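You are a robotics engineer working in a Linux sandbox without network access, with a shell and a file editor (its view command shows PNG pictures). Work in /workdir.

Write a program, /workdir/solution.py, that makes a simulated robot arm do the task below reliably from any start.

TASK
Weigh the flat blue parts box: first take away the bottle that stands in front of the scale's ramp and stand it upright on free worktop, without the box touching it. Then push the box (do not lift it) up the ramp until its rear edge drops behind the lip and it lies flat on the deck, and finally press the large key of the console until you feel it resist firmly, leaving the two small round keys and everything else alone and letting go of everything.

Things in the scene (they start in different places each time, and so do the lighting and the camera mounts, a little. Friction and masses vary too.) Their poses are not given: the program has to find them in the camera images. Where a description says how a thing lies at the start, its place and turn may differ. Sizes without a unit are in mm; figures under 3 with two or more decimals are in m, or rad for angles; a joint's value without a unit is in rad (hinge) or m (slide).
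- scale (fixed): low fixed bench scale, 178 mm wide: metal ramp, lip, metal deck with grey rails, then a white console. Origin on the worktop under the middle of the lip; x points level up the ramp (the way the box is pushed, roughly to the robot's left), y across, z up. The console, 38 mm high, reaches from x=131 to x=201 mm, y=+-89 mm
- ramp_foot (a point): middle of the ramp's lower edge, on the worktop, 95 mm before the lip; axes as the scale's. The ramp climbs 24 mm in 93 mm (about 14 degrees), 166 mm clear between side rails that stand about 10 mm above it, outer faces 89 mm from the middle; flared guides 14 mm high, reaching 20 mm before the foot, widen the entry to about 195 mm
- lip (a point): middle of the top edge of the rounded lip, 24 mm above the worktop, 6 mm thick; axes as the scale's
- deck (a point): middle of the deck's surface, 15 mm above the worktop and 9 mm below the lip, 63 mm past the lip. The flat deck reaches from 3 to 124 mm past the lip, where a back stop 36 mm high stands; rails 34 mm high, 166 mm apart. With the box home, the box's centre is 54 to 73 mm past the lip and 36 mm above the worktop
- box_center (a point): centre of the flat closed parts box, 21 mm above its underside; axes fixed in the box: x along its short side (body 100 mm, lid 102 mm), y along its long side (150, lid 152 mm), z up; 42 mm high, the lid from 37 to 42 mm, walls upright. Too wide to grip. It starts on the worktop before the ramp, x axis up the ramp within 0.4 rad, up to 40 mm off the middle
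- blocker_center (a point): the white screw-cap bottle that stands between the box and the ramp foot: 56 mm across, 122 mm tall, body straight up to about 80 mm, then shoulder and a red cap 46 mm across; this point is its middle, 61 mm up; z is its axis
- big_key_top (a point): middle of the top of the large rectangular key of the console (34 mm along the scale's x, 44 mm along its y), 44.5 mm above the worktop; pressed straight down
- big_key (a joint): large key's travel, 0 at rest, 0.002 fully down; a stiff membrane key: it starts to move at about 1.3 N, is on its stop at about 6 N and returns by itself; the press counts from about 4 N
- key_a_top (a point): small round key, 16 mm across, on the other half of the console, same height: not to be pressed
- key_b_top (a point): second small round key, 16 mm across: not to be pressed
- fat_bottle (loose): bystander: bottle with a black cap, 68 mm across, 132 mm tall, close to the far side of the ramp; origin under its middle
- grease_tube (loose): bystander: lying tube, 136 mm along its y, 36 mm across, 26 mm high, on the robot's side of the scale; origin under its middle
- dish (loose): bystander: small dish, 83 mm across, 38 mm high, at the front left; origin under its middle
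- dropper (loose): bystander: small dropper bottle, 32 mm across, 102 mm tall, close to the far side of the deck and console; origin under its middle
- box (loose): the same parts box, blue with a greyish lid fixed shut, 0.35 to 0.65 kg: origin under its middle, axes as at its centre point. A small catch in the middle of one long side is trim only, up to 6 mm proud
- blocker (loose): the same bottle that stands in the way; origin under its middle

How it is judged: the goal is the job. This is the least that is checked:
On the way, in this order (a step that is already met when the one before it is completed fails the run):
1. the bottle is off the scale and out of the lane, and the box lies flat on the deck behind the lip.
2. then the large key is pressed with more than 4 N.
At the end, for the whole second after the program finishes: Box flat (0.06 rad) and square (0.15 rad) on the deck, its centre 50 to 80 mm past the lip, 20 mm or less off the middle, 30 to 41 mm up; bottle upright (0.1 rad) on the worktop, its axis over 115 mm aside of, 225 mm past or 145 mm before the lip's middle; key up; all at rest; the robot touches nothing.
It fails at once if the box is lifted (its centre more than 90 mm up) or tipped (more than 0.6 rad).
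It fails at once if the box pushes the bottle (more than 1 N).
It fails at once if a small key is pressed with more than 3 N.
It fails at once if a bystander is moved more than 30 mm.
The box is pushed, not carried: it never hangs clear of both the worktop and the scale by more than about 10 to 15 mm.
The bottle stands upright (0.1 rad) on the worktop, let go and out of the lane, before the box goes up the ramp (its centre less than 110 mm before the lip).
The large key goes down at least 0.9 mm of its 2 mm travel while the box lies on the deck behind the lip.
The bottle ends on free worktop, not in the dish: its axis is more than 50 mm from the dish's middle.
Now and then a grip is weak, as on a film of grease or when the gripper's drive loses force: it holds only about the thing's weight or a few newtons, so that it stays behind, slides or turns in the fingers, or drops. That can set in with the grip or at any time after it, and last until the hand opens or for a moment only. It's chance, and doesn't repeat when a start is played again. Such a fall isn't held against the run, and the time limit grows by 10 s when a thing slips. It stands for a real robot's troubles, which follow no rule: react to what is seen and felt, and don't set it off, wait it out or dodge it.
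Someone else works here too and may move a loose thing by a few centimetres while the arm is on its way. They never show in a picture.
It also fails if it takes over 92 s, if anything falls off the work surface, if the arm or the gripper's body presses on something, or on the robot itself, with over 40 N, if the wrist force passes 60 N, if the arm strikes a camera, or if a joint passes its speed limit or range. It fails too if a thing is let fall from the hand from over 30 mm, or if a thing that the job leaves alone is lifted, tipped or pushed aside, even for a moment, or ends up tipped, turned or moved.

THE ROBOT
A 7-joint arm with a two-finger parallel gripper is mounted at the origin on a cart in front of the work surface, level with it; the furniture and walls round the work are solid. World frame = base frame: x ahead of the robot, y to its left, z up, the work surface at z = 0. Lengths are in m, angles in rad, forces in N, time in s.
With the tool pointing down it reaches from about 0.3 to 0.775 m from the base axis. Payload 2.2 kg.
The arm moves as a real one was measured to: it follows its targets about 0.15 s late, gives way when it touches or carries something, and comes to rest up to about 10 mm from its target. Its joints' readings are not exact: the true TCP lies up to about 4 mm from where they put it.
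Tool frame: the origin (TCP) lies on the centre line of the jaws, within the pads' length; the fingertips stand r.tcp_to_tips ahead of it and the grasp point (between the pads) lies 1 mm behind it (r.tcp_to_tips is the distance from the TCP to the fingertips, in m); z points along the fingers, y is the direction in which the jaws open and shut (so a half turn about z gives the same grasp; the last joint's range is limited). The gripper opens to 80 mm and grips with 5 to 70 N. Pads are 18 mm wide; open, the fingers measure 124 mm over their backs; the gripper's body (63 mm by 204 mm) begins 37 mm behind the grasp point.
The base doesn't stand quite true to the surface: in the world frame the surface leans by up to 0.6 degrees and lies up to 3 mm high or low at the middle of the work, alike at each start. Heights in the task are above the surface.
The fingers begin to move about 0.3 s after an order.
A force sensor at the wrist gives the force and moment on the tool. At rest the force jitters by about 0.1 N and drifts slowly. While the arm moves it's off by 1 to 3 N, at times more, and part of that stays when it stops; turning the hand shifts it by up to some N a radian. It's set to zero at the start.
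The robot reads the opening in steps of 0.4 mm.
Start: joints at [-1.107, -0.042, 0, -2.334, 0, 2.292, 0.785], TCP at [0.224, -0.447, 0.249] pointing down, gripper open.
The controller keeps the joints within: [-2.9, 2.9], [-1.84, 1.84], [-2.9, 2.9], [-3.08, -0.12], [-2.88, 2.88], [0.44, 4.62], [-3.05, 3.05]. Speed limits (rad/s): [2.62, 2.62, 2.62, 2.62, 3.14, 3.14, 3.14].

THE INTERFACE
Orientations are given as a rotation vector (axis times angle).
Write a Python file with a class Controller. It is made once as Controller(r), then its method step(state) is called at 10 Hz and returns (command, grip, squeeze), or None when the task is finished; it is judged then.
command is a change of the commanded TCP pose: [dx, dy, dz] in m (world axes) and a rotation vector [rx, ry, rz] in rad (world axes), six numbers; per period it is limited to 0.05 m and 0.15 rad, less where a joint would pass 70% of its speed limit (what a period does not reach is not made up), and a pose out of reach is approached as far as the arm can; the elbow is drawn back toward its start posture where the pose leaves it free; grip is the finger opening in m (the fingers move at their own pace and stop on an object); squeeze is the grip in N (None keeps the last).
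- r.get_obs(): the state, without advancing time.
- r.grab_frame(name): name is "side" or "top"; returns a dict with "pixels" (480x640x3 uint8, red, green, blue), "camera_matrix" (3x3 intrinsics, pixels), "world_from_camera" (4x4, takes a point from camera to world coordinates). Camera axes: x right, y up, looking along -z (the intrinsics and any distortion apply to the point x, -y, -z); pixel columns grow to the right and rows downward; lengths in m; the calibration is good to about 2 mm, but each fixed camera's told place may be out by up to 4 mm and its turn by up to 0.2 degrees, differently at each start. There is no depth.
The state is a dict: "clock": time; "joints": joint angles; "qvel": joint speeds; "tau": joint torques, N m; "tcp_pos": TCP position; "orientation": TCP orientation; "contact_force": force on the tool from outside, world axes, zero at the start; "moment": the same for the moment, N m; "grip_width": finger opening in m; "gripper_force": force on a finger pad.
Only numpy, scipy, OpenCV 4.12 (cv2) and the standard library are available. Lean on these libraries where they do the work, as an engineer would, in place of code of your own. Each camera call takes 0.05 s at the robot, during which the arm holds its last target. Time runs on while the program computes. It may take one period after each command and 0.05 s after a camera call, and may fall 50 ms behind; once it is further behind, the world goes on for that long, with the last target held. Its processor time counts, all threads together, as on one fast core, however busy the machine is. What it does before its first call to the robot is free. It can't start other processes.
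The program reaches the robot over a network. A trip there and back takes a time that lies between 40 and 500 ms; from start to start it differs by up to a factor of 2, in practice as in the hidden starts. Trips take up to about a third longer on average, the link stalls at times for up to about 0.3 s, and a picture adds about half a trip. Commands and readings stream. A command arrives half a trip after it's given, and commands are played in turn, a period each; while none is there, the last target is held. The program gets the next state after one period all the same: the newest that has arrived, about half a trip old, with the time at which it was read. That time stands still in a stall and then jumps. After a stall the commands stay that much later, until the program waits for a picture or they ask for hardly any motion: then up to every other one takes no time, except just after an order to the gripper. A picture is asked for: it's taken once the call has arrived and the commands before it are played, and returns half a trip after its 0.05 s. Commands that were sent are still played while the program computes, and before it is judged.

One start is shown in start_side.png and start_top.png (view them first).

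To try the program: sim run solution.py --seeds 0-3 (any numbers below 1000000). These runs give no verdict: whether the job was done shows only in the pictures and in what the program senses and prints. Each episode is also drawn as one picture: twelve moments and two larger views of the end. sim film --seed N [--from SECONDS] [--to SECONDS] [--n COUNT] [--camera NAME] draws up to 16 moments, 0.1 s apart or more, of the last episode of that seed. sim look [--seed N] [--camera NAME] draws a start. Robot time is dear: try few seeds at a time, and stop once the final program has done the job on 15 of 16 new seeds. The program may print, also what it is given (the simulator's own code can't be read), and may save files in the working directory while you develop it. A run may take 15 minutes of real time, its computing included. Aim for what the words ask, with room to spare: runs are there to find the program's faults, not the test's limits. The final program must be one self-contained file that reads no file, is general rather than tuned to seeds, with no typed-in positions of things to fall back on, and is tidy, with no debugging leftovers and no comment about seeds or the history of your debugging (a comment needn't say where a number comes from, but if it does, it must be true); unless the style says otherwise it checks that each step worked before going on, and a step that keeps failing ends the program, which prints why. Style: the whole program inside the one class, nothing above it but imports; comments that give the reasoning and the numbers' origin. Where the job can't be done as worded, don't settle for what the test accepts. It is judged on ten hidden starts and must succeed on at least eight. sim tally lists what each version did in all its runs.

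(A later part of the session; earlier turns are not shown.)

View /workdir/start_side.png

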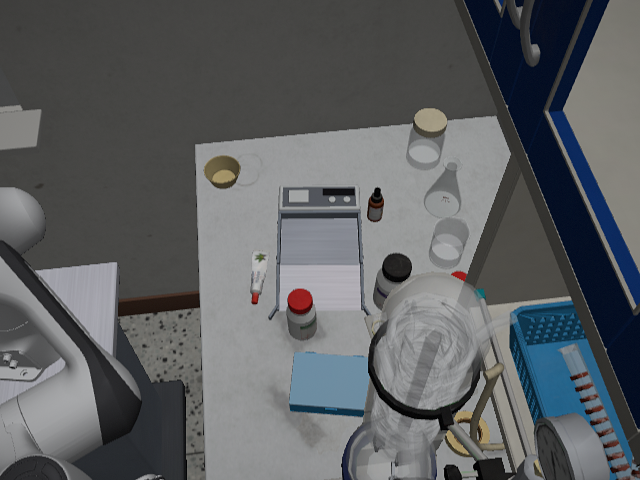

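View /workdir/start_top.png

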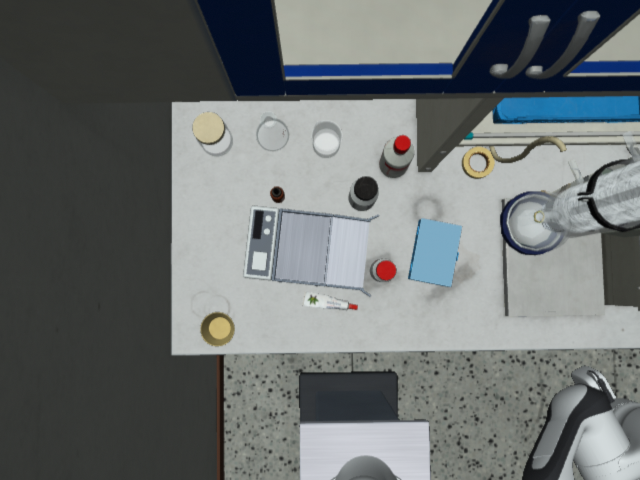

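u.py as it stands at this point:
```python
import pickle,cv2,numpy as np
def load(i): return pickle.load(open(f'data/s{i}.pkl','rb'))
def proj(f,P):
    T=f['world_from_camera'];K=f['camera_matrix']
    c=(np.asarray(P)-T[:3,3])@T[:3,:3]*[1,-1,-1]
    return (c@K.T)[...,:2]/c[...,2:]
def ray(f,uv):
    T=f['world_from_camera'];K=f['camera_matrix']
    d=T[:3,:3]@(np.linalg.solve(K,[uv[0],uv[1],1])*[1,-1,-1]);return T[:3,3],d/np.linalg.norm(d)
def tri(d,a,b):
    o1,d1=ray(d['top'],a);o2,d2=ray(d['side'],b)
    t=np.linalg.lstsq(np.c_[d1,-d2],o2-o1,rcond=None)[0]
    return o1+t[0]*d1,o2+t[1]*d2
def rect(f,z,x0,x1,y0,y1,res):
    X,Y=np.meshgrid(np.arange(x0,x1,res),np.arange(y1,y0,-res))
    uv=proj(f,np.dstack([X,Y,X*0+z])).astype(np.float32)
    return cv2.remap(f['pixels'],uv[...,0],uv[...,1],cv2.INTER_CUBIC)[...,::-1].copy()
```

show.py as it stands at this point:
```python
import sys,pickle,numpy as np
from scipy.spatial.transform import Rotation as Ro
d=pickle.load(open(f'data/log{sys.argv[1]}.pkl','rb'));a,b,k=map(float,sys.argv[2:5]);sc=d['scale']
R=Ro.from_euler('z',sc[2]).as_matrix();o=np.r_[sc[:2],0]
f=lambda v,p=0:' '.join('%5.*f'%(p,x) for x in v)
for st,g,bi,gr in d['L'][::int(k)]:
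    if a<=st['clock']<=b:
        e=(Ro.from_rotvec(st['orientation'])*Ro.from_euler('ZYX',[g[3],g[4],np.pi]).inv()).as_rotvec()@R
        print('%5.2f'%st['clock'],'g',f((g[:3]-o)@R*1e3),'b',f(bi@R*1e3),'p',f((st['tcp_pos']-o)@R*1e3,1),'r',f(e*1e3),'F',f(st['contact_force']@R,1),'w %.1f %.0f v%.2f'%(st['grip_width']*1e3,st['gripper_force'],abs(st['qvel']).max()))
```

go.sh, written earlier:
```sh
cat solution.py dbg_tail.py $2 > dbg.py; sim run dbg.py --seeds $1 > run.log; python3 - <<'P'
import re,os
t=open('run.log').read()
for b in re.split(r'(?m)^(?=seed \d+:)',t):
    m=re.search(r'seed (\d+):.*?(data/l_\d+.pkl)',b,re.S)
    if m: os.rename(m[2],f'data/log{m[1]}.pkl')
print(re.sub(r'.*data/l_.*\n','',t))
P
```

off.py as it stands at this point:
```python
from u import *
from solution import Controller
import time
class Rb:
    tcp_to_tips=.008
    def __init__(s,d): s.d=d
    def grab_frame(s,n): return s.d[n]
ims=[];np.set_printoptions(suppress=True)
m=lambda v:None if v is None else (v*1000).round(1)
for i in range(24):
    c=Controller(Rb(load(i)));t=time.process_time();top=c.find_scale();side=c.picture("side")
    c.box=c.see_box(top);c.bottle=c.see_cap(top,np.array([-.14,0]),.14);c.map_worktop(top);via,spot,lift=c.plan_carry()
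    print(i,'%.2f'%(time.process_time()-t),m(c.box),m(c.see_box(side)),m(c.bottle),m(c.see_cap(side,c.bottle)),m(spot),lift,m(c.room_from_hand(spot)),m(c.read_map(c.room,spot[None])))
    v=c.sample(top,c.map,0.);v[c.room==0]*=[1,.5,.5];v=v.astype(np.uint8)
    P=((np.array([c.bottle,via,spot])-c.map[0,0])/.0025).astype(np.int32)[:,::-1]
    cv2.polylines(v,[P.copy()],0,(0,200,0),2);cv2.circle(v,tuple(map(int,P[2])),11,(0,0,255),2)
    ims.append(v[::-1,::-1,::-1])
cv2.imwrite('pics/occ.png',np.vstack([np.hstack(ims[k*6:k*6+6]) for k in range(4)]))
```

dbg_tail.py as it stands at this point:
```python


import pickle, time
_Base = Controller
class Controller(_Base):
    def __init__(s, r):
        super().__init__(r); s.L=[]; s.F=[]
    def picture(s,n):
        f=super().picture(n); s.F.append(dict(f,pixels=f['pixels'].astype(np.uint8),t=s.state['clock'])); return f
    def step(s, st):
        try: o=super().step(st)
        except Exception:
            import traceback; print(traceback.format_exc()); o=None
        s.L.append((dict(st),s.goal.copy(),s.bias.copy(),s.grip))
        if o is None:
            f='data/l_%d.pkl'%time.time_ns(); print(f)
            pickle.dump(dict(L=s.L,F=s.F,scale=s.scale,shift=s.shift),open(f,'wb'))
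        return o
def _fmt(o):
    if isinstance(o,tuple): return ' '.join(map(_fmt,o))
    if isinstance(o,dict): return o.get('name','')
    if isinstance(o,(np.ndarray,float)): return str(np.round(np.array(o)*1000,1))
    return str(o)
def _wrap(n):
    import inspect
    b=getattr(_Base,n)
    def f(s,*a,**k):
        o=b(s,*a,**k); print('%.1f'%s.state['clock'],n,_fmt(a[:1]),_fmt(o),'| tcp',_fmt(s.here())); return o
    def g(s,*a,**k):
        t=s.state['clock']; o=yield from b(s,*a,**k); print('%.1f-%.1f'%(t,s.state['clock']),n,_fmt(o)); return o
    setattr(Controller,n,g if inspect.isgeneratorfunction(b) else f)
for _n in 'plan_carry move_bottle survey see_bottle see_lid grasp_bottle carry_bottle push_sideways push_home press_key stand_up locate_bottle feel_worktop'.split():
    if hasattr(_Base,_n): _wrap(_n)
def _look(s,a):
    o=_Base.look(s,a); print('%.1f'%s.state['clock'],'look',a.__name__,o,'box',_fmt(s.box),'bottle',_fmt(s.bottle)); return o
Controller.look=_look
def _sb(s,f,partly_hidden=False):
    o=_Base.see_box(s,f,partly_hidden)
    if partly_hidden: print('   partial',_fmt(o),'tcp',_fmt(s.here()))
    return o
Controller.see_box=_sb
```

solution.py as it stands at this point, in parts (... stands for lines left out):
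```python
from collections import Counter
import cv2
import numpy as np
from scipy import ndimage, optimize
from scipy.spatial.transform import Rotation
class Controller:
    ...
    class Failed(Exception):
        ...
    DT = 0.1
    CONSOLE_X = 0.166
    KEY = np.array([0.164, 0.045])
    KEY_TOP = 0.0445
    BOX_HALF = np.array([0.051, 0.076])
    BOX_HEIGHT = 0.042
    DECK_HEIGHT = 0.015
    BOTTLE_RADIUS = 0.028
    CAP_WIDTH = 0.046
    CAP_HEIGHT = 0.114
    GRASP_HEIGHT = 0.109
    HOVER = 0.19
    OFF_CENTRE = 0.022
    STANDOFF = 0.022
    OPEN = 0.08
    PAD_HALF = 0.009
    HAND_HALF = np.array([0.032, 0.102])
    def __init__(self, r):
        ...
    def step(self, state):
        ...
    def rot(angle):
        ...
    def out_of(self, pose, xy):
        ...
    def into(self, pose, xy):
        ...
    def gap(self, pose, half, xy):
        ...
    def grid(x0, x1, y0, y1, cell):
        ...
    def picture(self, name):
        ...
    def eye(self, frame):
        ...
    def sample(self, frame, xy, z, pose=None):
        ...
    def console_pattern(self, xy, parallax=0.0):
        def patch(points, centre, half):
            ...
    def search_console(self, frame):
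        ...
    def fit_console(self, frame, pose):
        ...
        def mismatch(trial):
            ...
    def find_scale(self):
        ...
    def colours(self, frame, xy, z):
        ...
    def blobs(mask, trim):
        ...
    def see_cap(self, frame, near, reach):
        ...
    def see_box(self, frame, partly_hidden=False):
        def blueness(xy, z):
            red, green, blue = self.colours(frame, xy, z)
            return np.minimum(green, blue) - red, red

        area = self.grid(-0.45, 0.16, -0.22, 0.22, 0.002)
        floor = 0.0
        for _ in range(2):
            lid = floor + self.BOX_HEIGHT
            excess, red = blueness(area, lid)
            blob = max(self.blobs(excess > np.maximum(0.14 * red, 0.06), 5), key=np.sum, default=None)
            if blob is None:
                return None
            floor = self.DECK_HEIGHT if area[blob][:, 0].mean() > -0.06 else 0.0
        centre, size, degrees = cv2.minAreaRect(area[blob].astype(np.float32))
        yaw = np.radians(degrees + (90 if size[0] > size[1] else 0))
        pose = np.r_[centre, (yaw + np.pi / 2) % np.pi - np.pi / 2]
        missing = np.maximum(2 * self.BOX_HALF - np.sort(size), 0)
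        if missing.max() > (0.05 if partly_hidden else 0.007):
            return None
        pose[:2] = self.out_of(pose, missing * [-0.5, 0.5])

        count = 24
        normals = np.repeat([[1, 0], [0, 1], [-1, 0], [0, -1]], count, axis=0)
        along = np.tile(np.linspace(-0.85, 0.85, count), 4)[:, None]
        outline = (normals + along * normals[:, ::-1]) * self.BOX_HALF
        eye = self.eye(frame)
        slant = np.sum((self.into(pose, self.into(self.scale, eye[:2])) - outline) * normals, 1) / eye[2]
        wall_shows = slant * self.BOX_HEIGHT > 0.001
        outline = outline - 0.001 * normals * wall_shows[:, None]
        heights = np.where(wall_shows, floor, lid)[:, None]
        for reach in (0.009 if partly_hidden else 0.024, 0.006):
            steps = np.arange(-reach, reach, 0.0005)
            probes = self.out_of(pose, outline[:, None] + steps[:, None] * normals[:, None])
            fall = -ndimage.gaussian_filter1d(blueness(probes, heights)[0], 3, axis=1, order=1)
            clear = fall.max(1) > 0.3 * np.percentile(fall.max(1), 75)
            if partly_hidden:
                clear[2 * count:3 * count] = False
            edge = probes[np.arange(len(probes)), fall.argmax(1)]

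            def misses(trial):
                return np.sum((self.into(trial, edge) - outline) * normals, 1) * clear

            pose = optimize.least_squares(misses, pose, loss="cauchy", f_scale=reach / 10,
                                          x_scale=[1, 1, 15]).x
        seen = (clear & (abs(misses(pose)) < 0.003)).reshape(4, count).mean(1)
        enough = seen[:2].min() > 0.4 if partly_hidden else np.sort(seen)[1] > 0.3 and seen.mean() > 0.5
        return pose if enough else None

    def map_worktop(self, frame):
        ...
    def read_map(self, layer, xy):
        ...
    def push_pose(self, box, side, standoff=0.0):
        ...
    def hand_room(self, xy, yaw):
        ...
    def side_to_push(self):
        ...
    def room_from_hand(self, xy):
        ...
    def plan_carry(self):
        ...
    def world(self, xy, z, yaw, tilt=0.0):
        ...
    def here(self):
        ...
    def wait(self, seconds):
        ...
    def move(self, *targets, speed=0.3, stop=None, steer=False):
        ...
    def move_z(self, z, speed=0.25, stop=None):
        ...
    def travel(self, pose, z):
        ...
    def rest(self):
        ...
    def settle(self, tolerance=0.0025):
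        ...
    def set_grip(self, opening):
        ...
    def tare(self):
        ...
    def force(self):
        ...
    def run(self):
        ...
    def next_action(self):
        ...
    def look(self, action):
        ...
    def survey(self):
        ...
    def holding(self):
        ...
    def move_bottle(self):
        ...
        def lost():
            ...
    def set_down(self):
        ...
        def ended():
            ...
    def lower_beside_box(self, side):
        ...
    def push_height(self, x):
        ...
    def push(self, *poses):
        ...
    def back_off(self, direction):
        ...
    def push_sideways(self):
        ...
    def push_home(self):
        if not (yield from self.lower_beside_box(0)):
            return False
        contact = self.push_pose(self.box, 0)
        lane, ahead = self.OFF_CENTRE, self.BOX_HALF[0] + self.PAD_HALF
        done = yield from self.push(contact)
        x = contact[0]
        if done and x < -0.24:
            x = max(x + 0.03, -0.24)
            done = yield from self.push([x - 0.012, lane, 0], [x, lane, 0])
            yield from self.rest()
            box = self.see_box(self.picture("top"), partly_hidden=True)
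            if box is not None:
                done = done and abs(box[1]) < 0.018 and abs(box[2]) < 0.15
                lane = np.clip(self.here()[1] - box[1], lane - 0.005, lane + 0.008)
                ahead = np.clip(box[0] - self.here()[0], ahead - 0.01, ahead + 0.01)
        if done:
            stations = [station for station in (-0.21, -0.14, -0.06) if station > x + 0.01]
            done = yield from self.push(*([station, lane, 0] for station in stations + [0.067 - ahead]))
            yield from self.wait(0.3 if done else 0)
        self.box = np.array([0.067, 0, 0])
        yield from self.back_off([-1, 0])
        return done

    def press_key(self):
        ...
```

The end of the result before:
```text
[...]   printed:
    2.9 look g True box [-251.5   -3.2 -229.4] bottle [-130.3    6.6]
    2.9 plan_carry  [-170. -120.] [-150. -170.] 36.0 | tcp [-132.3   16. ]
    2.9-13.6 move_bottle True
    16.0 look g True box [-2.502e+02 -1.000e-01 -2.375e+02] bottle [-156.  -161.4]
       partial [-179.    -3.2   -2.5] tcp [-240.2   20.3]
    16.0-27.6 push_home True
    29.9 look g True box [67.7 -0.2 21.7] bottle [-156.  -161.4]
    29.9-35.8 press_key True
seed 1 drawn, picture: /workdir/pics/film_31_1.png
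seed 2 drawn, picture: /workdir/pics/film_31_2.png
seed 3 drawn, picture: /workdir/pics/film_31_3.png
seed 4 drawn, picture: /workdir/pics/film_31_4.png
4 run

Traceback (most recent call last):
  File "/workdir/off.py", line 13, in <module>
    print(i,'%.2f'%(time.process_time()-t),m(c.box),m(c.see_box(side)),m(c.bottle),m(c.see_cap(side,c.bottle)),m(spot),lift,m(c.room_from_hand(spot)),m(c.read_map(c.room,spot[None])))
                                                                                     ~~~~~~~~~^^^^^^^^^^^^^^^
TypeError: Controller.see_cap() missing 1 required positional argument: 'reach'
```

```bash
cd /workdir; sed -i 's/seen\[:2\].min()/seen[[0, 3]].min()/' solution.py; sed -i 's/see_cap(side,c.bottle)/see_cap(side,c.bottle,.09)/' off.py; sed -i 's/^    setattr(Controller,n/    g.__name__=n\n&/' dbg_tail.py
cat > re.py.txt <<'E'
import sys,pickle,numpy as np
from u import load
from solution import Controller
np.set_printoptions(suppress=True)
m=lambda v:None if v is None else (v*1000).round(1)
class Rb:
    tcp_to_tips=.008
    def __init__(s,d): s.d=d
    def grab_frame(s,n): return s.d[n]
for i in sys.argv[1:]:
    d=pickle.load(open(f'data/log{i}.pkl','rb'));c=Controller(Rb(dict(top=d['F'][0],side=d['F'][1])));c.find_scale()
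    for f in d['F'][2:]:
        f['pixels']=f['pixels'].astype(np.float32)
        print(i,'%.1f'%f['t'],f['name'],m(c.see_box(f)),m(c.see_box(f,True)) if f['name']=='top' else '')
E
mv re.py.txt replay.py; python3 replay.py 1 2 3 4|grep top; python3 show.py 1 3 36 4; python3 off.py | cut -c1-170
```

View /workdir/pics/film_31_3.png

```text
1 3.1 top [-255.     2.7  -68.2] None
1 16.1 top [-255.2    2.9  -70.4] [-255.9    2.9  -71.2]
1 20.4 top None [-179.4    0.3    3.1]
1 30.1 top [65.5 -4.4 15.5] [64.2 -4.4 18.5]
2 3.1 top None [-280.6   33.2 -315.3]
2 16.0 top [-251.8   23.7 -315.4] [-252.1   23.7 -318.6]
2 22.4 top [-251.4    1.  -314.5] [-251.7    1.  -316.6]
2 26.6 top None [-175.5   -4.   -18.3]
2 36.3 top [68.2 -4.3 20. ] [67.6 -4.3 26.9]
3 2.9 top None None
3 15.7 top [-260.1    2.5 -243.6] [-260.4    2.5 -245. ]
3 19.9 top None [-186.3   -2.2  -12.6]
3 29.5 top [57.9  1.  17.5] [57.6  1.  20.8]
4 2.9 top None None
4 16.0 top [-250.2   -0.1 -237.5] [-251.5    0.3 -235.8]
4 20.4 top [-179.    -3.4   -6.8] [-179.    -3.2   -2.5]
4 29.9 top [67.7 -0.2 21.7] [66.7 -0.2 26. ]
 3.53 g  -132   -48   178 b     0     0     0 p -131.9 -46.5 189.5 r   -15   -16   -19 F   2.9   1.9   0.1 w 80.1 0 v0.06
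 3.92 g  -132   -47   164 b     1    -4    -1 p -134.0 -43.1 174.8 r     9    -5   -17 F   3.1   2.2  -1.1 w 80.1 0 v0.12
 4.33 g  -132   -47   136 b     1    -4    -1 p -134.4 -44.2 161.2 r    16     2   -15 F   2.6   1.0   0.5 w 80.1 0 v0.12
 4.73 g  -132   -47   111 b     1    -4    -1 p -134.1 -45.0 128.7 r    20     0   -15 F   2.8   0.8   0.7 w 80.1 0 v0.15
 5.13 g  -132   -47   109 b     1    -4    -1 p -134.4 -45.4 109.8 r    17     4   -13 F   3.0   0.9  -0.1 w 80.1 0 v0.07
 5.53 g  -132   -47   109 b     3    -5    -2 p -134.8 -46.1 109.5 r    15     9    -9 F   2.8   1.1   0.5 w 80.1 0 v0.05
 5.93 g  -132   -47   109 b     3    -5    -2 p -132.0 -46.8 110.0 r    13     9    -9 F   2.6   1.3  -0.2 w 80.1 0 v0.05
 6.33 g  -132   -47   109 b     3    -5    -2 p -132.4 -47.0 109.7 r    14     9    -9 F   3.1   1.6  -0.1 w 77.9 0 v0.04
 6.73 g  -132   -47   109 b     3    -5    -2 p -132.4 -47.4 109.7 r    13     9    -9 F   2.6   1.6   0.6 w 45.7 40 v0.03
 7.13 g  -132   -47   122 b    -1     6     2 p -132.4 -47.5 109.6 r    14     8    -9 F   3.4   1.7   2.9 w 45.7 40 v0.04
 7.53 g  -132   -47   145 b    -1     6     2 p -134.4 -48.6 125.3 r    -6     3    -9 F   2.3   1.6  -2.1 w 45.7 40 v0.18
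 7.93 g  -132   -47   145 b    -1     6     2 p -134.7 -46.5 142.1 r   -11     3    -9 F   2.6   1.3  -1.3 w 45.7 40 v0.02
 8.33 g  -142   -61   145 b    -1     6     2 p -135.2 -45.8 141.4 r    -9     4   169 F   3.0   1.4  -1.6 w 45.7 40 v0.05
 8.73 g  -169   -99   145 b    -1     6     2 p -155.9 -60.8 149.1 r   -22     4   414 F   2.2   0.3  -2.1 w 45.7 40 v0.87
 9.12 g  -196  -137   145 b    -1     6     2 p -182.6 -96.6 147.8 r   -23     6   436 F   3.2   0.8  -1.0 w 45.7 40 v1.00
 9.53 g  -222  -168   145 b    -1     6     2 p -210.0 -134.1 148.3 r   -22     7   369 F   2.3   0.7  -2.0 w 45.7 40 v1.03
 9.93 g  -230  -160   145 b    -1     6     2 p -231.1 -155.5 144.9 r   -14    11    39 F   1.4  -0.2  -2.2 w 45.7 40 v0.17
10.33 g  -230  -160   141 b     0    -4    -1 p -232.9 -155.1 144.4 r   -12     9    13 F   1.4  -0.8  -1.7 w 45.7 40 v0.04
10.72 g  -230  -160   123 b     0    -4    -1 p -229.9 -157.1 136.6 r    -6    -4     9 F   1.5  -0.2  -1.9 w 45.7 40 v0.13
11.12 g  -230  -160   113 b     0    -4    -1 p -230.3 -155.6 118.5 r    15    -5     7 F   1.7  -0.6  -2.0 w 45.7 40 v0.05
11.53 g  -230  -160   106 b     0    -4    -1 p -230.3 -155.7 111.6 r    18    -5     7 F   1.1  -0.7   0.6 w 45.7 40 v0.04
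11.93 g  -230  -160   106 b     0    -4    -1 p -230.4 -156.3 111.4 r    17    -6     7 F   1.2  -0.0   3.9 w 45.7 40 v0.04
12.32 g  -230  -160   106 b     0    -4    -1 p -230.3 -156.1 106.4 r    18    -5     7 F   1.6  -0.8  -0.2 w 75.6 0 v0.03
12.73 g  -230  -160   106 b     0    -4    -1 p -230.4 -156.7 106.8 r    17    -4     7 F   1.4  -0.4   0.4 w 80.1 0 v0.02
13.12 g  -230  -160   158 b    -0     6     2 p -230.8 -157.1 108.5 r    15    -3     7 F   2.4  -0.6  -0.3 w 80.1 0 v0.07
13.53 g  -232  -156   190 b    -0     6     2 p -230.2 -162.5 174.8 r   -21    -6   -21 F   1.3  -0.4  -0.3 w 80.1 0 v0.30
13.93 g  -258  -109   190 b    -0     6     2 p -236.7 -148.9 185.9 r     5     1  -344 F   2.3  -0.8  -0.1 w 80.1 0 v0.61
14.33 g  -291   -50   190 b    -0     6     2 p -270.8 -95.8 187.6 r    36     1  -420 F   1.7   0.5   0.8 w 80.1 0 v1.25
14.73 g  -323     8   190 b    -0     6     2 p -302.0 -35.2 187.2 r    38    -5  -421 F   2.7   1.4   0.1 w 80.1 0 v1.34
15.13 g  -335    30   184 b    -1    -4    -1 p -332.5  21.4 187.8 r    35    -7  -157 F   1.7   1.6  -0.1 w 80.1 0 v0.94
15.53 g  -335    30   106 b    -1    -4    -1 p -335.9  31.8 176.2 r    18    -7   -23 F   3.3   1.6   1.5 w 80.1 0 v0.35
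15.93 g  -335    30    70 b    -1    -4    -1 p -333.8  33.6  98.3 r    22   -16   -20 F   3.1   0.7   0.5 w 80.1 0 v0.43
16.63 g  -335    30    60 b    -1    -4    -1 p -334.5  29.6  69.9 r    12   -16   -19 F   2.7   1.1  -0.2 w 80.1 0 v0.00
17.02 g  -335    30    33 b    -1    -4    -1 p -334.4  32.4  57.4 r    17   -18   -20 F   2.8   1.1   0.7 w 80.1 0 v0.18
17.43 g  -328    30    28 b    -1    -4    -2 p -334.2  32.7  32.1 r    16   -18   -20 F   2.7   1.3  -0.3 w 80.1 0 v0.09
17.82 g  -314    29    28 b    -1    -5    -3 p -324.9  30.1  29.6 r    16   -18     0 F   2.9   1.0  -0.1 w 80.1 0 v0.07
18.23 g  -298    27    28 b     0    -5    -4 p -312.8  28.1  29.4 r    16   -16    -9 F   0.7   1.6   1.1 w 80.1 1 v0.07
18.63 g  -283    25    28 b     0    -4    -4 p -296.3  25.9  29.4 r    16   -15   -11 F   0.9   1.1   1.1 w 80.1 1 v0.07
19.03 g  -267    24    28 b    -0    -4    -5 p -281.8  24.3  29.4 r    16   -15   -12 F   0.5   1.8   2.1 w 80.1 1 v0.07
19.43 g  -252    22    28 b    -0    -4    -5 p -267.5  23.1  29.3 r    15   -14   -13 F   0.3   0.6   2.3 w 80.1 1 v0.08
19.82 g  -240    22    28 b    -0    -4    -6 p -252.3  22.3  29.3 r    14   -14     1 F  -0.0   0.4   2.8 w 80.1 1 v0.08
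20.23 g  -240    22    28 b    -0    -4    -6 p -242.3  22.3  28.9 r    15   -13     3 F   2.0   0.7   1.3 w 80.1 1 v0.02
20.77 g  -228    22    28 b     0    -4    -5 p -242.1  22.7  27.6 r    15   -13     3 F   0.2   1.3   1.8 w 80.1 1 v0.02
21.18 g  -212    22    28 b     1    -4    -5 p -225.8  22.8  27.7 r    15   -12     6 F   1.0   1.3   0.7 w 80.1 1 v0.08
21.58 g  -197    22    28 b     1    -4    -5 p -209.7  23.1  27.8 r    15   -12     7 F   0.6   1.6   0.7 w 80.1 1 v0.08
21.98 g  -181    22    28 b     1    -5    -5 p -194.6  22.7  27.8 r    14   -11     5 F  -0.1   1.7   1.0 w 80.1 1 v0.08
22.37 g  -165    22    28 b     1    -5    -5 p -179.8  22.2  27.7 r    12   -10     7 F   0.3   1.8   0.7 w 80.1 1 v0.08
22.78 g  -149    22    28 b     0    -5    -5 p -164.1  22.0  27.5 r     9   -10     8 F   0.5   1.4   1.1 w 80.1 1 v0.07
23.18 g  -134    22    29 b     0    -5    -5 p -149.1  21.8  27.2 r     7   -10     9 F   0.4   0.6   0.2 w 80.1 1 v0.08
23.57 g  -118    22    32 b    -0    -5    -4 p -133.2  21.7  27.7 r     3   -10     9 F   0.9   1.7  -1.2 w 80.1 1 v0.07
23.98 g  -103    22    35 b    -0    -4    -3 p -117.5  20.6  30.2 r    -5   -12    10 F   1.9   0.8  -1.2 w 80.1 1 v0.07
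24.38 g   -87    22    39 b    -0    -3    -2 p -103.6  18.7  33.2 r   -11   -13     9 F  -1.0   1.7   1.2 w 80.1 2 v0.07
24.77 g   -72    22    42 b    -0    -2    -2 p -89.3  17.3  36.5 r   -15   -14     6 F  -1.9   0.5   3.5 w 80.1 2 v0.07
25.18 g   -56    22    44 b    -1     0    -1 p -74.2  17.9  40.3 r   -16   -15     5 F  -2.0   0.5   4.3 w 80.1 3 v0.07
25.58 g   -40    22    44 b    -1     1    -1 p -60.2  19.2  43.7 r   -17   -15     3 F  -3.4   1.3   6.2 w 80.1 3 v0.07
25.98 g   -25    22    44 b    -1     2    -2 p -43.4  22.5  45.9 r   -16   -14     7 F   2.8   2.1  -0.3 w 80.1 0 v0.17
26.38 g    -9    22    44 b    -1     0    -2 p -26.3  26.5  44.7 r   -12   -13    10 F   1.8   1.4  -1.2 w 80.1 0 v0.07
26.77 g     7    22    44 b    -1    -1    -2 p -10.1  24.8  44.2 r   -11   -14    11 F   1.6   1.6  -0.2 w 80.1 0 v0.07
27.18 g     5    22    44 b    -1    -1    -2 p   2.6  23.4  44.3 r   -11   -14    10 F   1.6   1.9   0.3 w 80.1 1 v0.01
27.57 g   -16    22    49 b    -1    -1    -2 p   0.2  22.3  44.2 r   -11   -12     7 F   3.3   1.3   0.2 w 80.1 0 v0.06
27.98 g   -18    22    85 b    -2     5     2 p -17.4  16.8  42.8 r   -11    -3   -14 F   2.3   1.0  -0.4 w 80.1 0 v0.03
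28.35 g   -11    23   120 b    -2     5     2 p -18.2  16.8  86.9 r   -20    -6   -14 F   2.3  -0.2  -0.6 w 65.8 0 v0.47
28.77 g    73    34   120 b    -2     5     2 p  -9.8  26.2 122.8 r   -14    -7     3 F   1.5   0.3   1.4 w 23.4 0 v0.14
29.18 g   157    44   120 b    -2     5     2 p  88.5  48.5 127.8 r   -15   -28    17 F   3.4   3.0   0.9 w 0.4 0 v0.43
29.58 g   164    45    92 b     3    -3    -1 p 158.7  55.3 124.1 r    -6   -30    10 F   3.2   1.1  -0.0 w 0.4 0 v0.22
29.98 g   164    45    75 b     3    -3    -1 p 159.6  49.3  85.8 r    25    -6     2 F   3.4   1.0  -0.7 w 0.4 0 v0.24
30.65 g   164    45    64 b     3    -3    -1 p 162.1  46.2  74.6 r    24    -7     1 F   3.1   1.1   1.2 w 0.4 0 v0.03
31.06 g   164    45    64 b     3    -3    -1 p 161.0  47.1  65.7 r    25    -3     2 F   2.6   1.4   0.2 w 0.4 0 v0.01
31.46 g   164    45    64 b     5    -5    -3 p 162.7  45.9  66.3 r    21    -3     3 F   2.9   1.3   0.6 w 0.4 0 v0.04
31.86 g   164    45    61 b     5    -5    -3 p 163.3  45.0  65.2 r    20    -2     4 F   2.5   1.7   0.3 w 0.4 0 v0.01
32.25 g   164    45    56 b     5    -5    -3 p 162.7  45.6  60.9 r    22     2     4 F   2.4   1.8   0.2 w 0.4 0 v0.03
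32.66 g   164    45    52 b     5    -5    -3 p 162.7  45.4  56.2 r    21     3     5 F   2.5   1.2   0.4 w 0.4 0 v0.02
33.06 g   164    45    47 b     5    -5    -3 p 162.6  45.4  52.1 r    20     4     5 F   1.9   2.0   2.4 w 0.4 1 v0.00
33.45 g   164    45    42 b     5    -5    -3 p 162.6  45.4  51.0 r    19     4     5 F   1.9   2.0   4.9 w 0.4 2 v0.01
33.85 g   164    45    39 b     5    -5    -3 p 162.6  45.4  50.2 r    19     4     6 F   0.9   3.1   8.7 w 0.4 4 v0.00
34.26 g   164    45    39 b     5    -5    -3 p 162.6  45.4  50.1 r    18     5     6 F   0.7   3.9  10.3 w 0.4 5 v0.00
34.66 g   164    45    57 b     5    -5    -3 p 162.7  45.3  50.2 r    18     5     6 F  -1.2   5.9   9.3 w 0.4 5 v0.00
35.06 g   164    45   112 b    -4     5     2 p 163.1  43.2  59.6 r     8    -2     5 F   2.2   0.8  -1.5 w 0.4 0 v0.21
35.45 g   164    45   130 b    -4     5     2 p 163.6  41.4 125.0 r   -14   -14     6 F   3.8   1.2   2.9 w 0.4 0 v0.28
35.86 g   164    45   130 b    -4     5     2 p 159.1  47.0 130.2 r    -6    -7     6 F   2.6   1.6   0.5 w 0.4 0 v0.00
0 0.54 [-248.5   36.3  152.5] [-247.6   35.2  159.2] [-136.6   48.7] [-137.7   47.3] [-250. -170.] 0.036 52.0 [107.5]
1 0.53 [-255.2    1.9  -69.3] [-255.     2.6  -67.2] [-131.7  -48. ] [-132.2  -47.3] [-230. -160.] 0.036 25.8 [67.3]
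2 0.55 [-251.9   23.3 -317.2] [-252.8   20.9 -313.2] [-136.5   16.9] [-138.3   15.5] [-200. -160.] 0.036 40.9 [96.5]
3 0.58 [-260.2    2.1 -241.4] [-257.6    2.4 -241.1] [-130.6  -39.5] [-130.3  -38.6] [-250. -180.] 0.036 40.5 [83.9]
4 0.60 [-250.1   -0.1 -237.9] [-251.4   -3.2 -228.9] [-129.3    8.1] [-130.3    6.5] [-160. -170.] 0.036 44.3 [76.5]
5 0.56 [-259.     0.7 -327.4] [-261.1   -1.9 -321.5] [-134.9   54.9] [-137.6   53.9] [-120.  190.] 0.036 32.0 [54.]
6 0.55 [-245.5   16.1 -124.7] [-247.    17.4 -125.5] [-135.7  -37.5] [-138.   -36.1] [-340. -180.] 0.062 62.0 [95.]
7 0.47 [-255.3   32.9  217.7] [-256.5   34.2  221. ] [-131.    -3.8] [-133.2   -3.4] [-160. -180.] 0.036 62.0 [87.5]
8 0.49 [-247.9   -0.3  -96.9] [-247.9   -0.1  -95.1] [-135.3   -2.6] [-133.1   -1.9] [-400. -170.] 0.062 52.6 [92.6]
9 0.48 [-250.2   36.9  286.6] [-250.3   35.1  293.2] [-139.    -6.4] [-139.2   -8.1] [-360. -160.] 0.062 42.0 [92.8]
10 0.47 [-252.6  -17.6  229. ] [-254.4  -18.5  237.7] [-132.2   51. ] [-133.1   50.7] [-310. -230.] 0.036 26.9 [72.5]
11 0.38 [-258.    36.9 -264.1] [-260.6   35.1 -261.1] [-129.5   16.6] [-131.1   15.2] [-210. -170.] 0.036 52.0 [111.]
12 0.51 [-254.8  -10.5 -278.3] [-256.   -12.7 -272.6] [-129.5   44.4] [-131.8   42.5] [-290. -190.] 0.036 48.2 [115.6]
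13 0.61 [-259.8   38.5 -353.7] [-260.3   37.7 -350.3] [-134.6   58.2] [-135.6   57.1] [-330. -160.] 0.036 42.0 [100.]
14 0.53 [-250.9   10.3  144.9] [-249.6   10.5  150.3] [-136.2    7.6] [-136.5    7.8] [-240. -170.] 0.062 46.0 [85.6]
15 0.43 [-252.1  -17.4 -116.3] [-251.3  -17.6 -113.8] [-136.6   56.5] [-137.2   55.9] [-290. -210.] 0.036 28.7 [80.6]
16 0.51 [-251.8  -25.   243.7] [-251.2  -25.1  241.3] [-136.    39.5] [-137.9   38.6] [-400. -210.] 0.036 58.6 [102.9]
17 0.60 [-256.9    0.1   69.4] [-256.2   -0.    76.8] [-131.9  -47.9] [-132.2  -48.3] [-230. -180.] 0.036 47.5 [77.5]
18 0.62 [-244.5   12.5   46.2] [-247.3   10.9   49.2] [-134.7  -36.4] [-137.6  -37.1] [-190. -180.] 0.036 60.8 [98.9]
19 0.65 [-254.8   24.3   17.9] [-255.6   22.7   21.2] [-131.7   48.4] [-133.7   48. ] [-260. -170.] 0.036 52.0 [112.6]
20 0.68 [-255.4  -22.2  331.8] [-253.2  -21.9  336.2] [-132.2   -5.7] [-131.9   -5.7] [-150. -190.] 0.062 26.0 [79.8]
21 0.59 [-252.1   41.2 -281.1] [-250.7   39.8 -272.7] [-132.3   25. ] [-132.6   23.7] [-240. -180.] 0.036 62.0 [97.6]
22 0.59 [-253.9   41.9  229.2] [-255.6   41.9  231.4] [-138.8    6.5] [-139.2    6.3] [-200. -150.] 0.036 32.0 [80.5]
23 0.62 [-250.5   32.4 -206. ] [-250.9   28.8 -196.1] [-131.5   -2.3] [-132.3   -4.7] [-290. -170.] 0.036 52.0 [102.6]
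```

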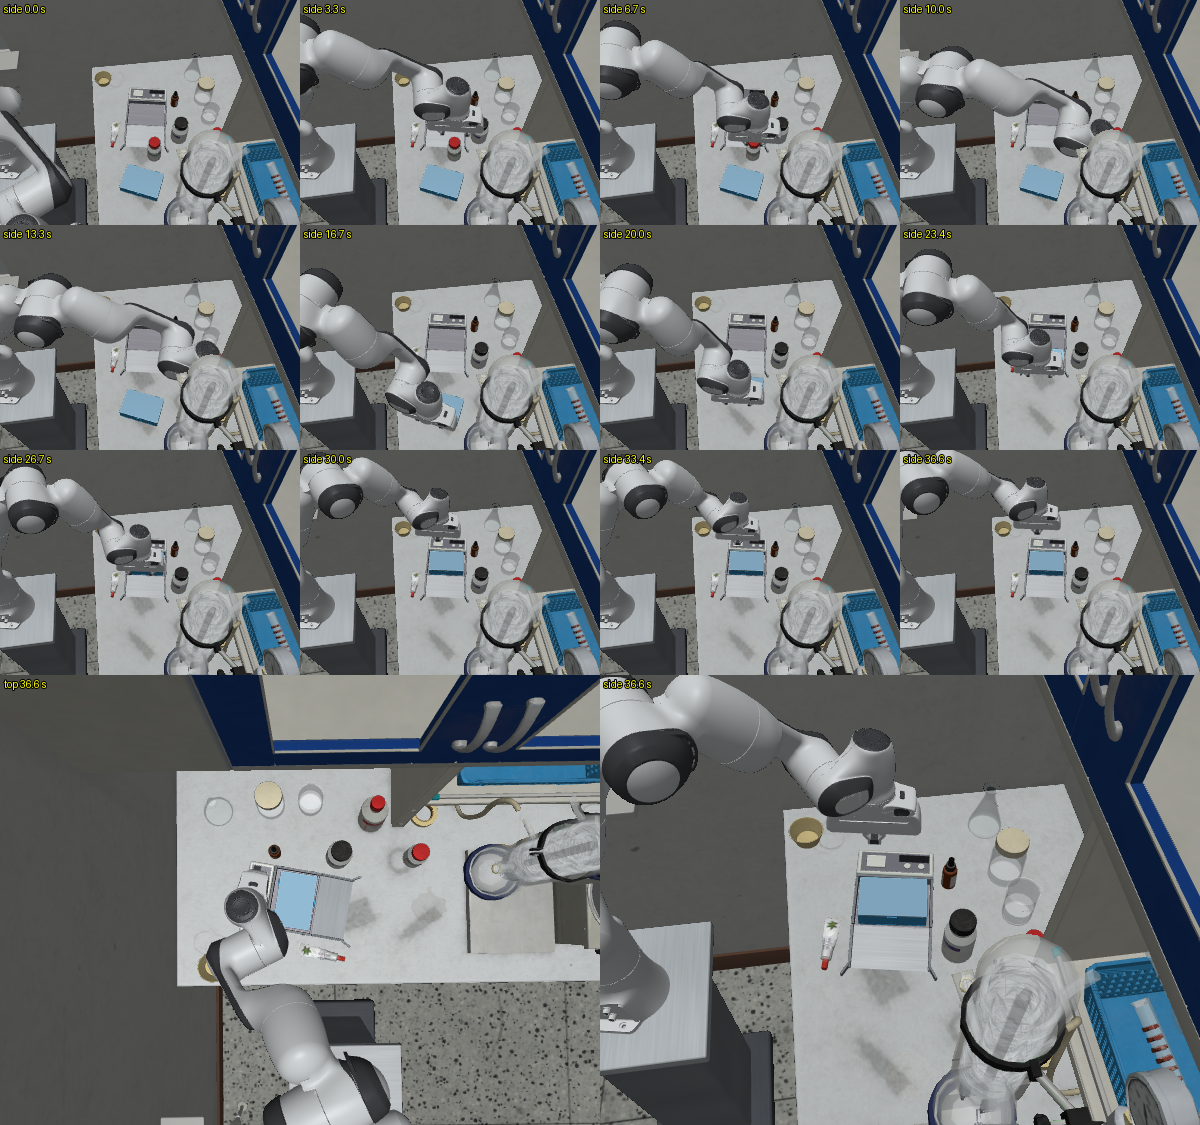

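```bash
cd /workdir; sed -i 's/\[0.067 - ahead\]/[0.069 - ahead]/' solution.py; bash go.sh 5-12 | grep -v 'drawn\|printed'
```

```text
seed 5: ran (37.8 s, 0.23 s of it while the program computed)
  peaks (forces smoothed over 0.04 s; joint_speed as a share of its limit): {'wrist_N': 11.37, 'joint_speed': 0.56}
    3.1 look move_bottle True box [-258.8    1.  -328.2] bottle [-137.6   53.8]
    3.1 plan_carry  [-160.  110.] [-120.  190.] 36.0 | tcp [-136.    62.1]
    3.1-14.1 move_bottle True
    16.4 look push_home True box [-259.     0.9 -329.6] bottle [-125.8  193.8]
       partial [-178.8   -3.6  -21.6] tcp [-240.1   20.3]
    16.4-27.8 push_home True
    30.1 look press_key True box [70.2 -2.1  6.1] bottle [-125.8  193.9]
    30.1-36.4 press_key True
seed 6: ran (43.78 s, 0.25 s of it while the program computed)
  peaks (forces smoothed over 0.04 s; joint_speed as a share of its limit): {'wrist_N': 9.89, 'joint_speed': 0.44}
    3.0 look move_bottle True box [-247.1   17.4 -127.2] bottle [-138.   -36.1]
    3.0 plan_carry  [-230. -190.] [-340. -180.] 36.0 | tcp [-147.   -24.6]
    3.0-14.0 move_bottle True
    16.4 look push_sideways True box [-245.5   16.5 -126.8] bottle [-339.2 -178.5]
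    16.4-19.6 push_sideways True
    22.8 look push_home True box [-245.4   -2.7 -139.2] bottle [-339.2 -178.5]
       partial [-180.1   -1.     1.7] tcp [-242.7   21.6]
    22.8-34.1 push_home True
    36.4 look press_key True box [66.8  2.1 11.9] bottle [-339.1 -178.5]
    36.4-42.4 press_key True
seed 7: ran (44.71 s, 0.23 s of it while the program computed)
  peaks (forces smoothed over 0.04 s; joint_speed as a share of its limit): {'wrist_N': 11.06, 'joint_speed': 0.44}
    3.1 look move_bottle True box [-256.5   34.2  221. ] bottle [-133.3   -3.4]
    3.1 plan_carry  [-170. -120.] [-160. -180.] 36.0 | tcp [-145.3    7.6]
    3.1-13.9 move_bottle True
    16.4 look push_sideways True box [-255.3   33.   216. ] bottle [-166.7 -176.1]
    16.4-20.1 push_sideways True
    23.2 look push_home True box [-254.5    1.6  203.9] bottle [-166.6 -176.1]
       partial [-181.8    5.4   15.5] tcp [-242.6   23.8]
    23.2-34.9 push_home True
    37.1 look press_key True box [65.  -0.3  7.8] bottle [-166.6 -176. ]
    37.1-43.3 press_key True
seed 8: ran (39.66 s, 0.24 s of it while the program computed)
  peaks (forces smoothed over 0.04 s; joint_speed as a share of its limit): {'wrist_N': 10.9, 'joint_speed': 0.38}
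    3.1 look move_bottle True box [-2.479e+02 -1.000e-01 -9.540e+01] bottle [-134.7   -1.7]
    3.1 plan_carry  [-200. -160.] [-400. -170.] 62.0 | tcp [-156.9   18.3]
    3.1-15.7 move_bottle True
    18.2 look push_home True box [-247.8    0.3  -97.2] bottle [-404.6 -166.8]
       partial [-183.8   -0.4   10.9] tcp [-242.1   21.6]
    18.2-30.0 push_home True
    32.2 look press_key True box [65.2 -3.6 23.9] bottle [-404.7 -166.8]
    32.2-38.3 press_key True
seed 9: ran (65.64 s, 0.23 s of it while the program computed)
  peaks (forces smoothed over 0.04 s; joint_speed as a share of its limit): {'wrist_N': 11.14, 'joint_speed': 0.46}
    3.0 look move_bottle True box [-250.3   35.1  292.6] bottle [-139.4   -8.1]
    3.0 plan_carry  [-140.  -60.] [-360. -160.] 62.0 | tcp [-137.9   -0.7]
    3.0-9.2 move_bottle False
    move_bottle did not work; looking again
    9.2-11.2 survey None
    12.8 look move_bottle True box [-250.3   35.1  294. ] bottle [-139.8   -8.2]
    12.8 plan_carry  [-130.  -50.] [-360. -160.] 62.0 | tcp [-143.5    8.6]
    12.8-19.1 move_bottle False
    move_bottle did not work; looking again
    19.1-21.1 survey None
    22.7 look move_bottle True box [-250.3   35.1  293.4] bottle [-139.4  -13. ]
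    22.7 plan_carry  [-140.  -60.] [-360. -160.] 62.0 | tcp [-142.1    1.1]
    22.7-35.1 move_bottle True
    37.5 look push_sideways True box [-250.3   37.   286.4] bottle [-362.1 -150.3]
    37.5-41.1 push_sideways True
       partial [-249.2    1.2  290.3] tcp [-332.9    1.2]
    44.2 look push_home True box [-249.2    1.2  290.3] bottle [-362.  -150.2]
       partial [-179.9    5.1   10.4] tcp [-242.5   20.9]
    44.2-55.8 push_home True
    58.1 look press_key True box [69.  -2.7  2.9] bottle [-362.1 -150.3]
    58.1-64.2 press_key True
seed 10: ran (45.45 s, 0.52 s of it while the program computed)
  peaks (forces smoothed over 0.04 s; joint_speed as a share of its limit): {'wrist_N': 9.94, 'joint_speed': 0.44}
    3.2 look move_bottle True box [-252.6  -17.5  228.9] bottle [-133.6   50.8]
    3.2 plan_carry  [-150. -200.] [-310. -230.] 62.0 | tcp [-139.8   59.7]
    3.2-16.2 move_bottle True
    18.0 look push_sideways True box [-254.3  -18.5  237.3] bottle [-310.6 -220.2]
    18.0-21.3 push_sideways True
    24.4 look push_home True box [-252.6   -2.3  220.5] bottle [-310.5 -220.2]
       partial [-175.9    2.5   15.2] tcp [-240.5   21.6]
    24.4-35.9 push_home True
    38.2 look press_key True box [66.7 -2.  11. ] bottle [-310.6 -220.2]
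    38.2-44.1 press_key True
seed 11: ran (45.78 s, 0.27 s of it while the program computed)
  peaks (forces smoothed over 0.04 s; joint_speed as a share of its limit): {'wrist_N': 9.99, 'joint_speed': 0.44}
    2.9 look move_bottle True box [-260.5   35.1 -261. ] bottle [-131.2   15.3]
    2.9 plan_carry  [-150.  -50.] [-210. -170.] 36.0 | tcp [-130.7   23.8]
    2.9-14.6 move_bottle True
    17.0 look push_sideways True box [-257.9   37.6 -266.8] bottle [-214.9 -163.6]
    17.0-21.1 push_sideways True
    24.2 look push_home True box [-259.2    4.8 -278.5] bottle [-214.9 -163.6]
       partial [-180.8   -1.1  -15.8] tcp [-241.9   21.1]
    24.2-36.2 push_home True
    38.5 look press_key True box [64.3 -2.6 21.7] bottle [-214.9 -163.6]
    38.5-44.4 press_key True
seed 12: ran (59.06 s, 0.34 s of it while the program computed)
  peaks (forces smoothed over 0.04 s; joint_speed as a share of its limit): {'wrist_N': 11.01, 'joint_speed': 0.41}
    3.1 look move_bottle True box [-254.6   -9.4 -278.4] bottle [-131.7   42.5]
    3.1 plan_carry  [-160. -120.] [-290. -190.] 36.0 | tcp [-134.6   51.2]
    3.1-9.8 move_bottle False
    move_bottle did not work; looking again
    9.8-11.7 survey None
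    13.3 look move_bottle True box [-254.6   -9.6 -278.2] bottle [-129.8   47.2]
    13.3 plan_carry  [-160. -120.] [-290. -190.] 36.0 | tcp [-135.6   60.2]
    13.3-20.0 move_bottle False
    move_bottle did not work; looking again
    20.0-21.9 survey None
    23.4 look move_bottle True box [-254.5   -9.5 -280. ] bottle [-126.5   48. ]
    23.4 plan_carry  [-130.  -80.] [-290. -190.] 62.0 | tcp [-131.2   61. ]
    23.4-35.7 move_bottle True
    38.1 look push_home True box [-254.6   -9.5 -280.7] bottle [-291.8 -181.5]
       partial [-178.7   -4.   -19.5] tcp [-241.6   20.9]
    38.1-49.4 push_home True
    51.8 look press_key True box [67.6  0.3 20.2] bottle [-291.7 -181.5]
    51.8-57.7 press_key True
8 run
```

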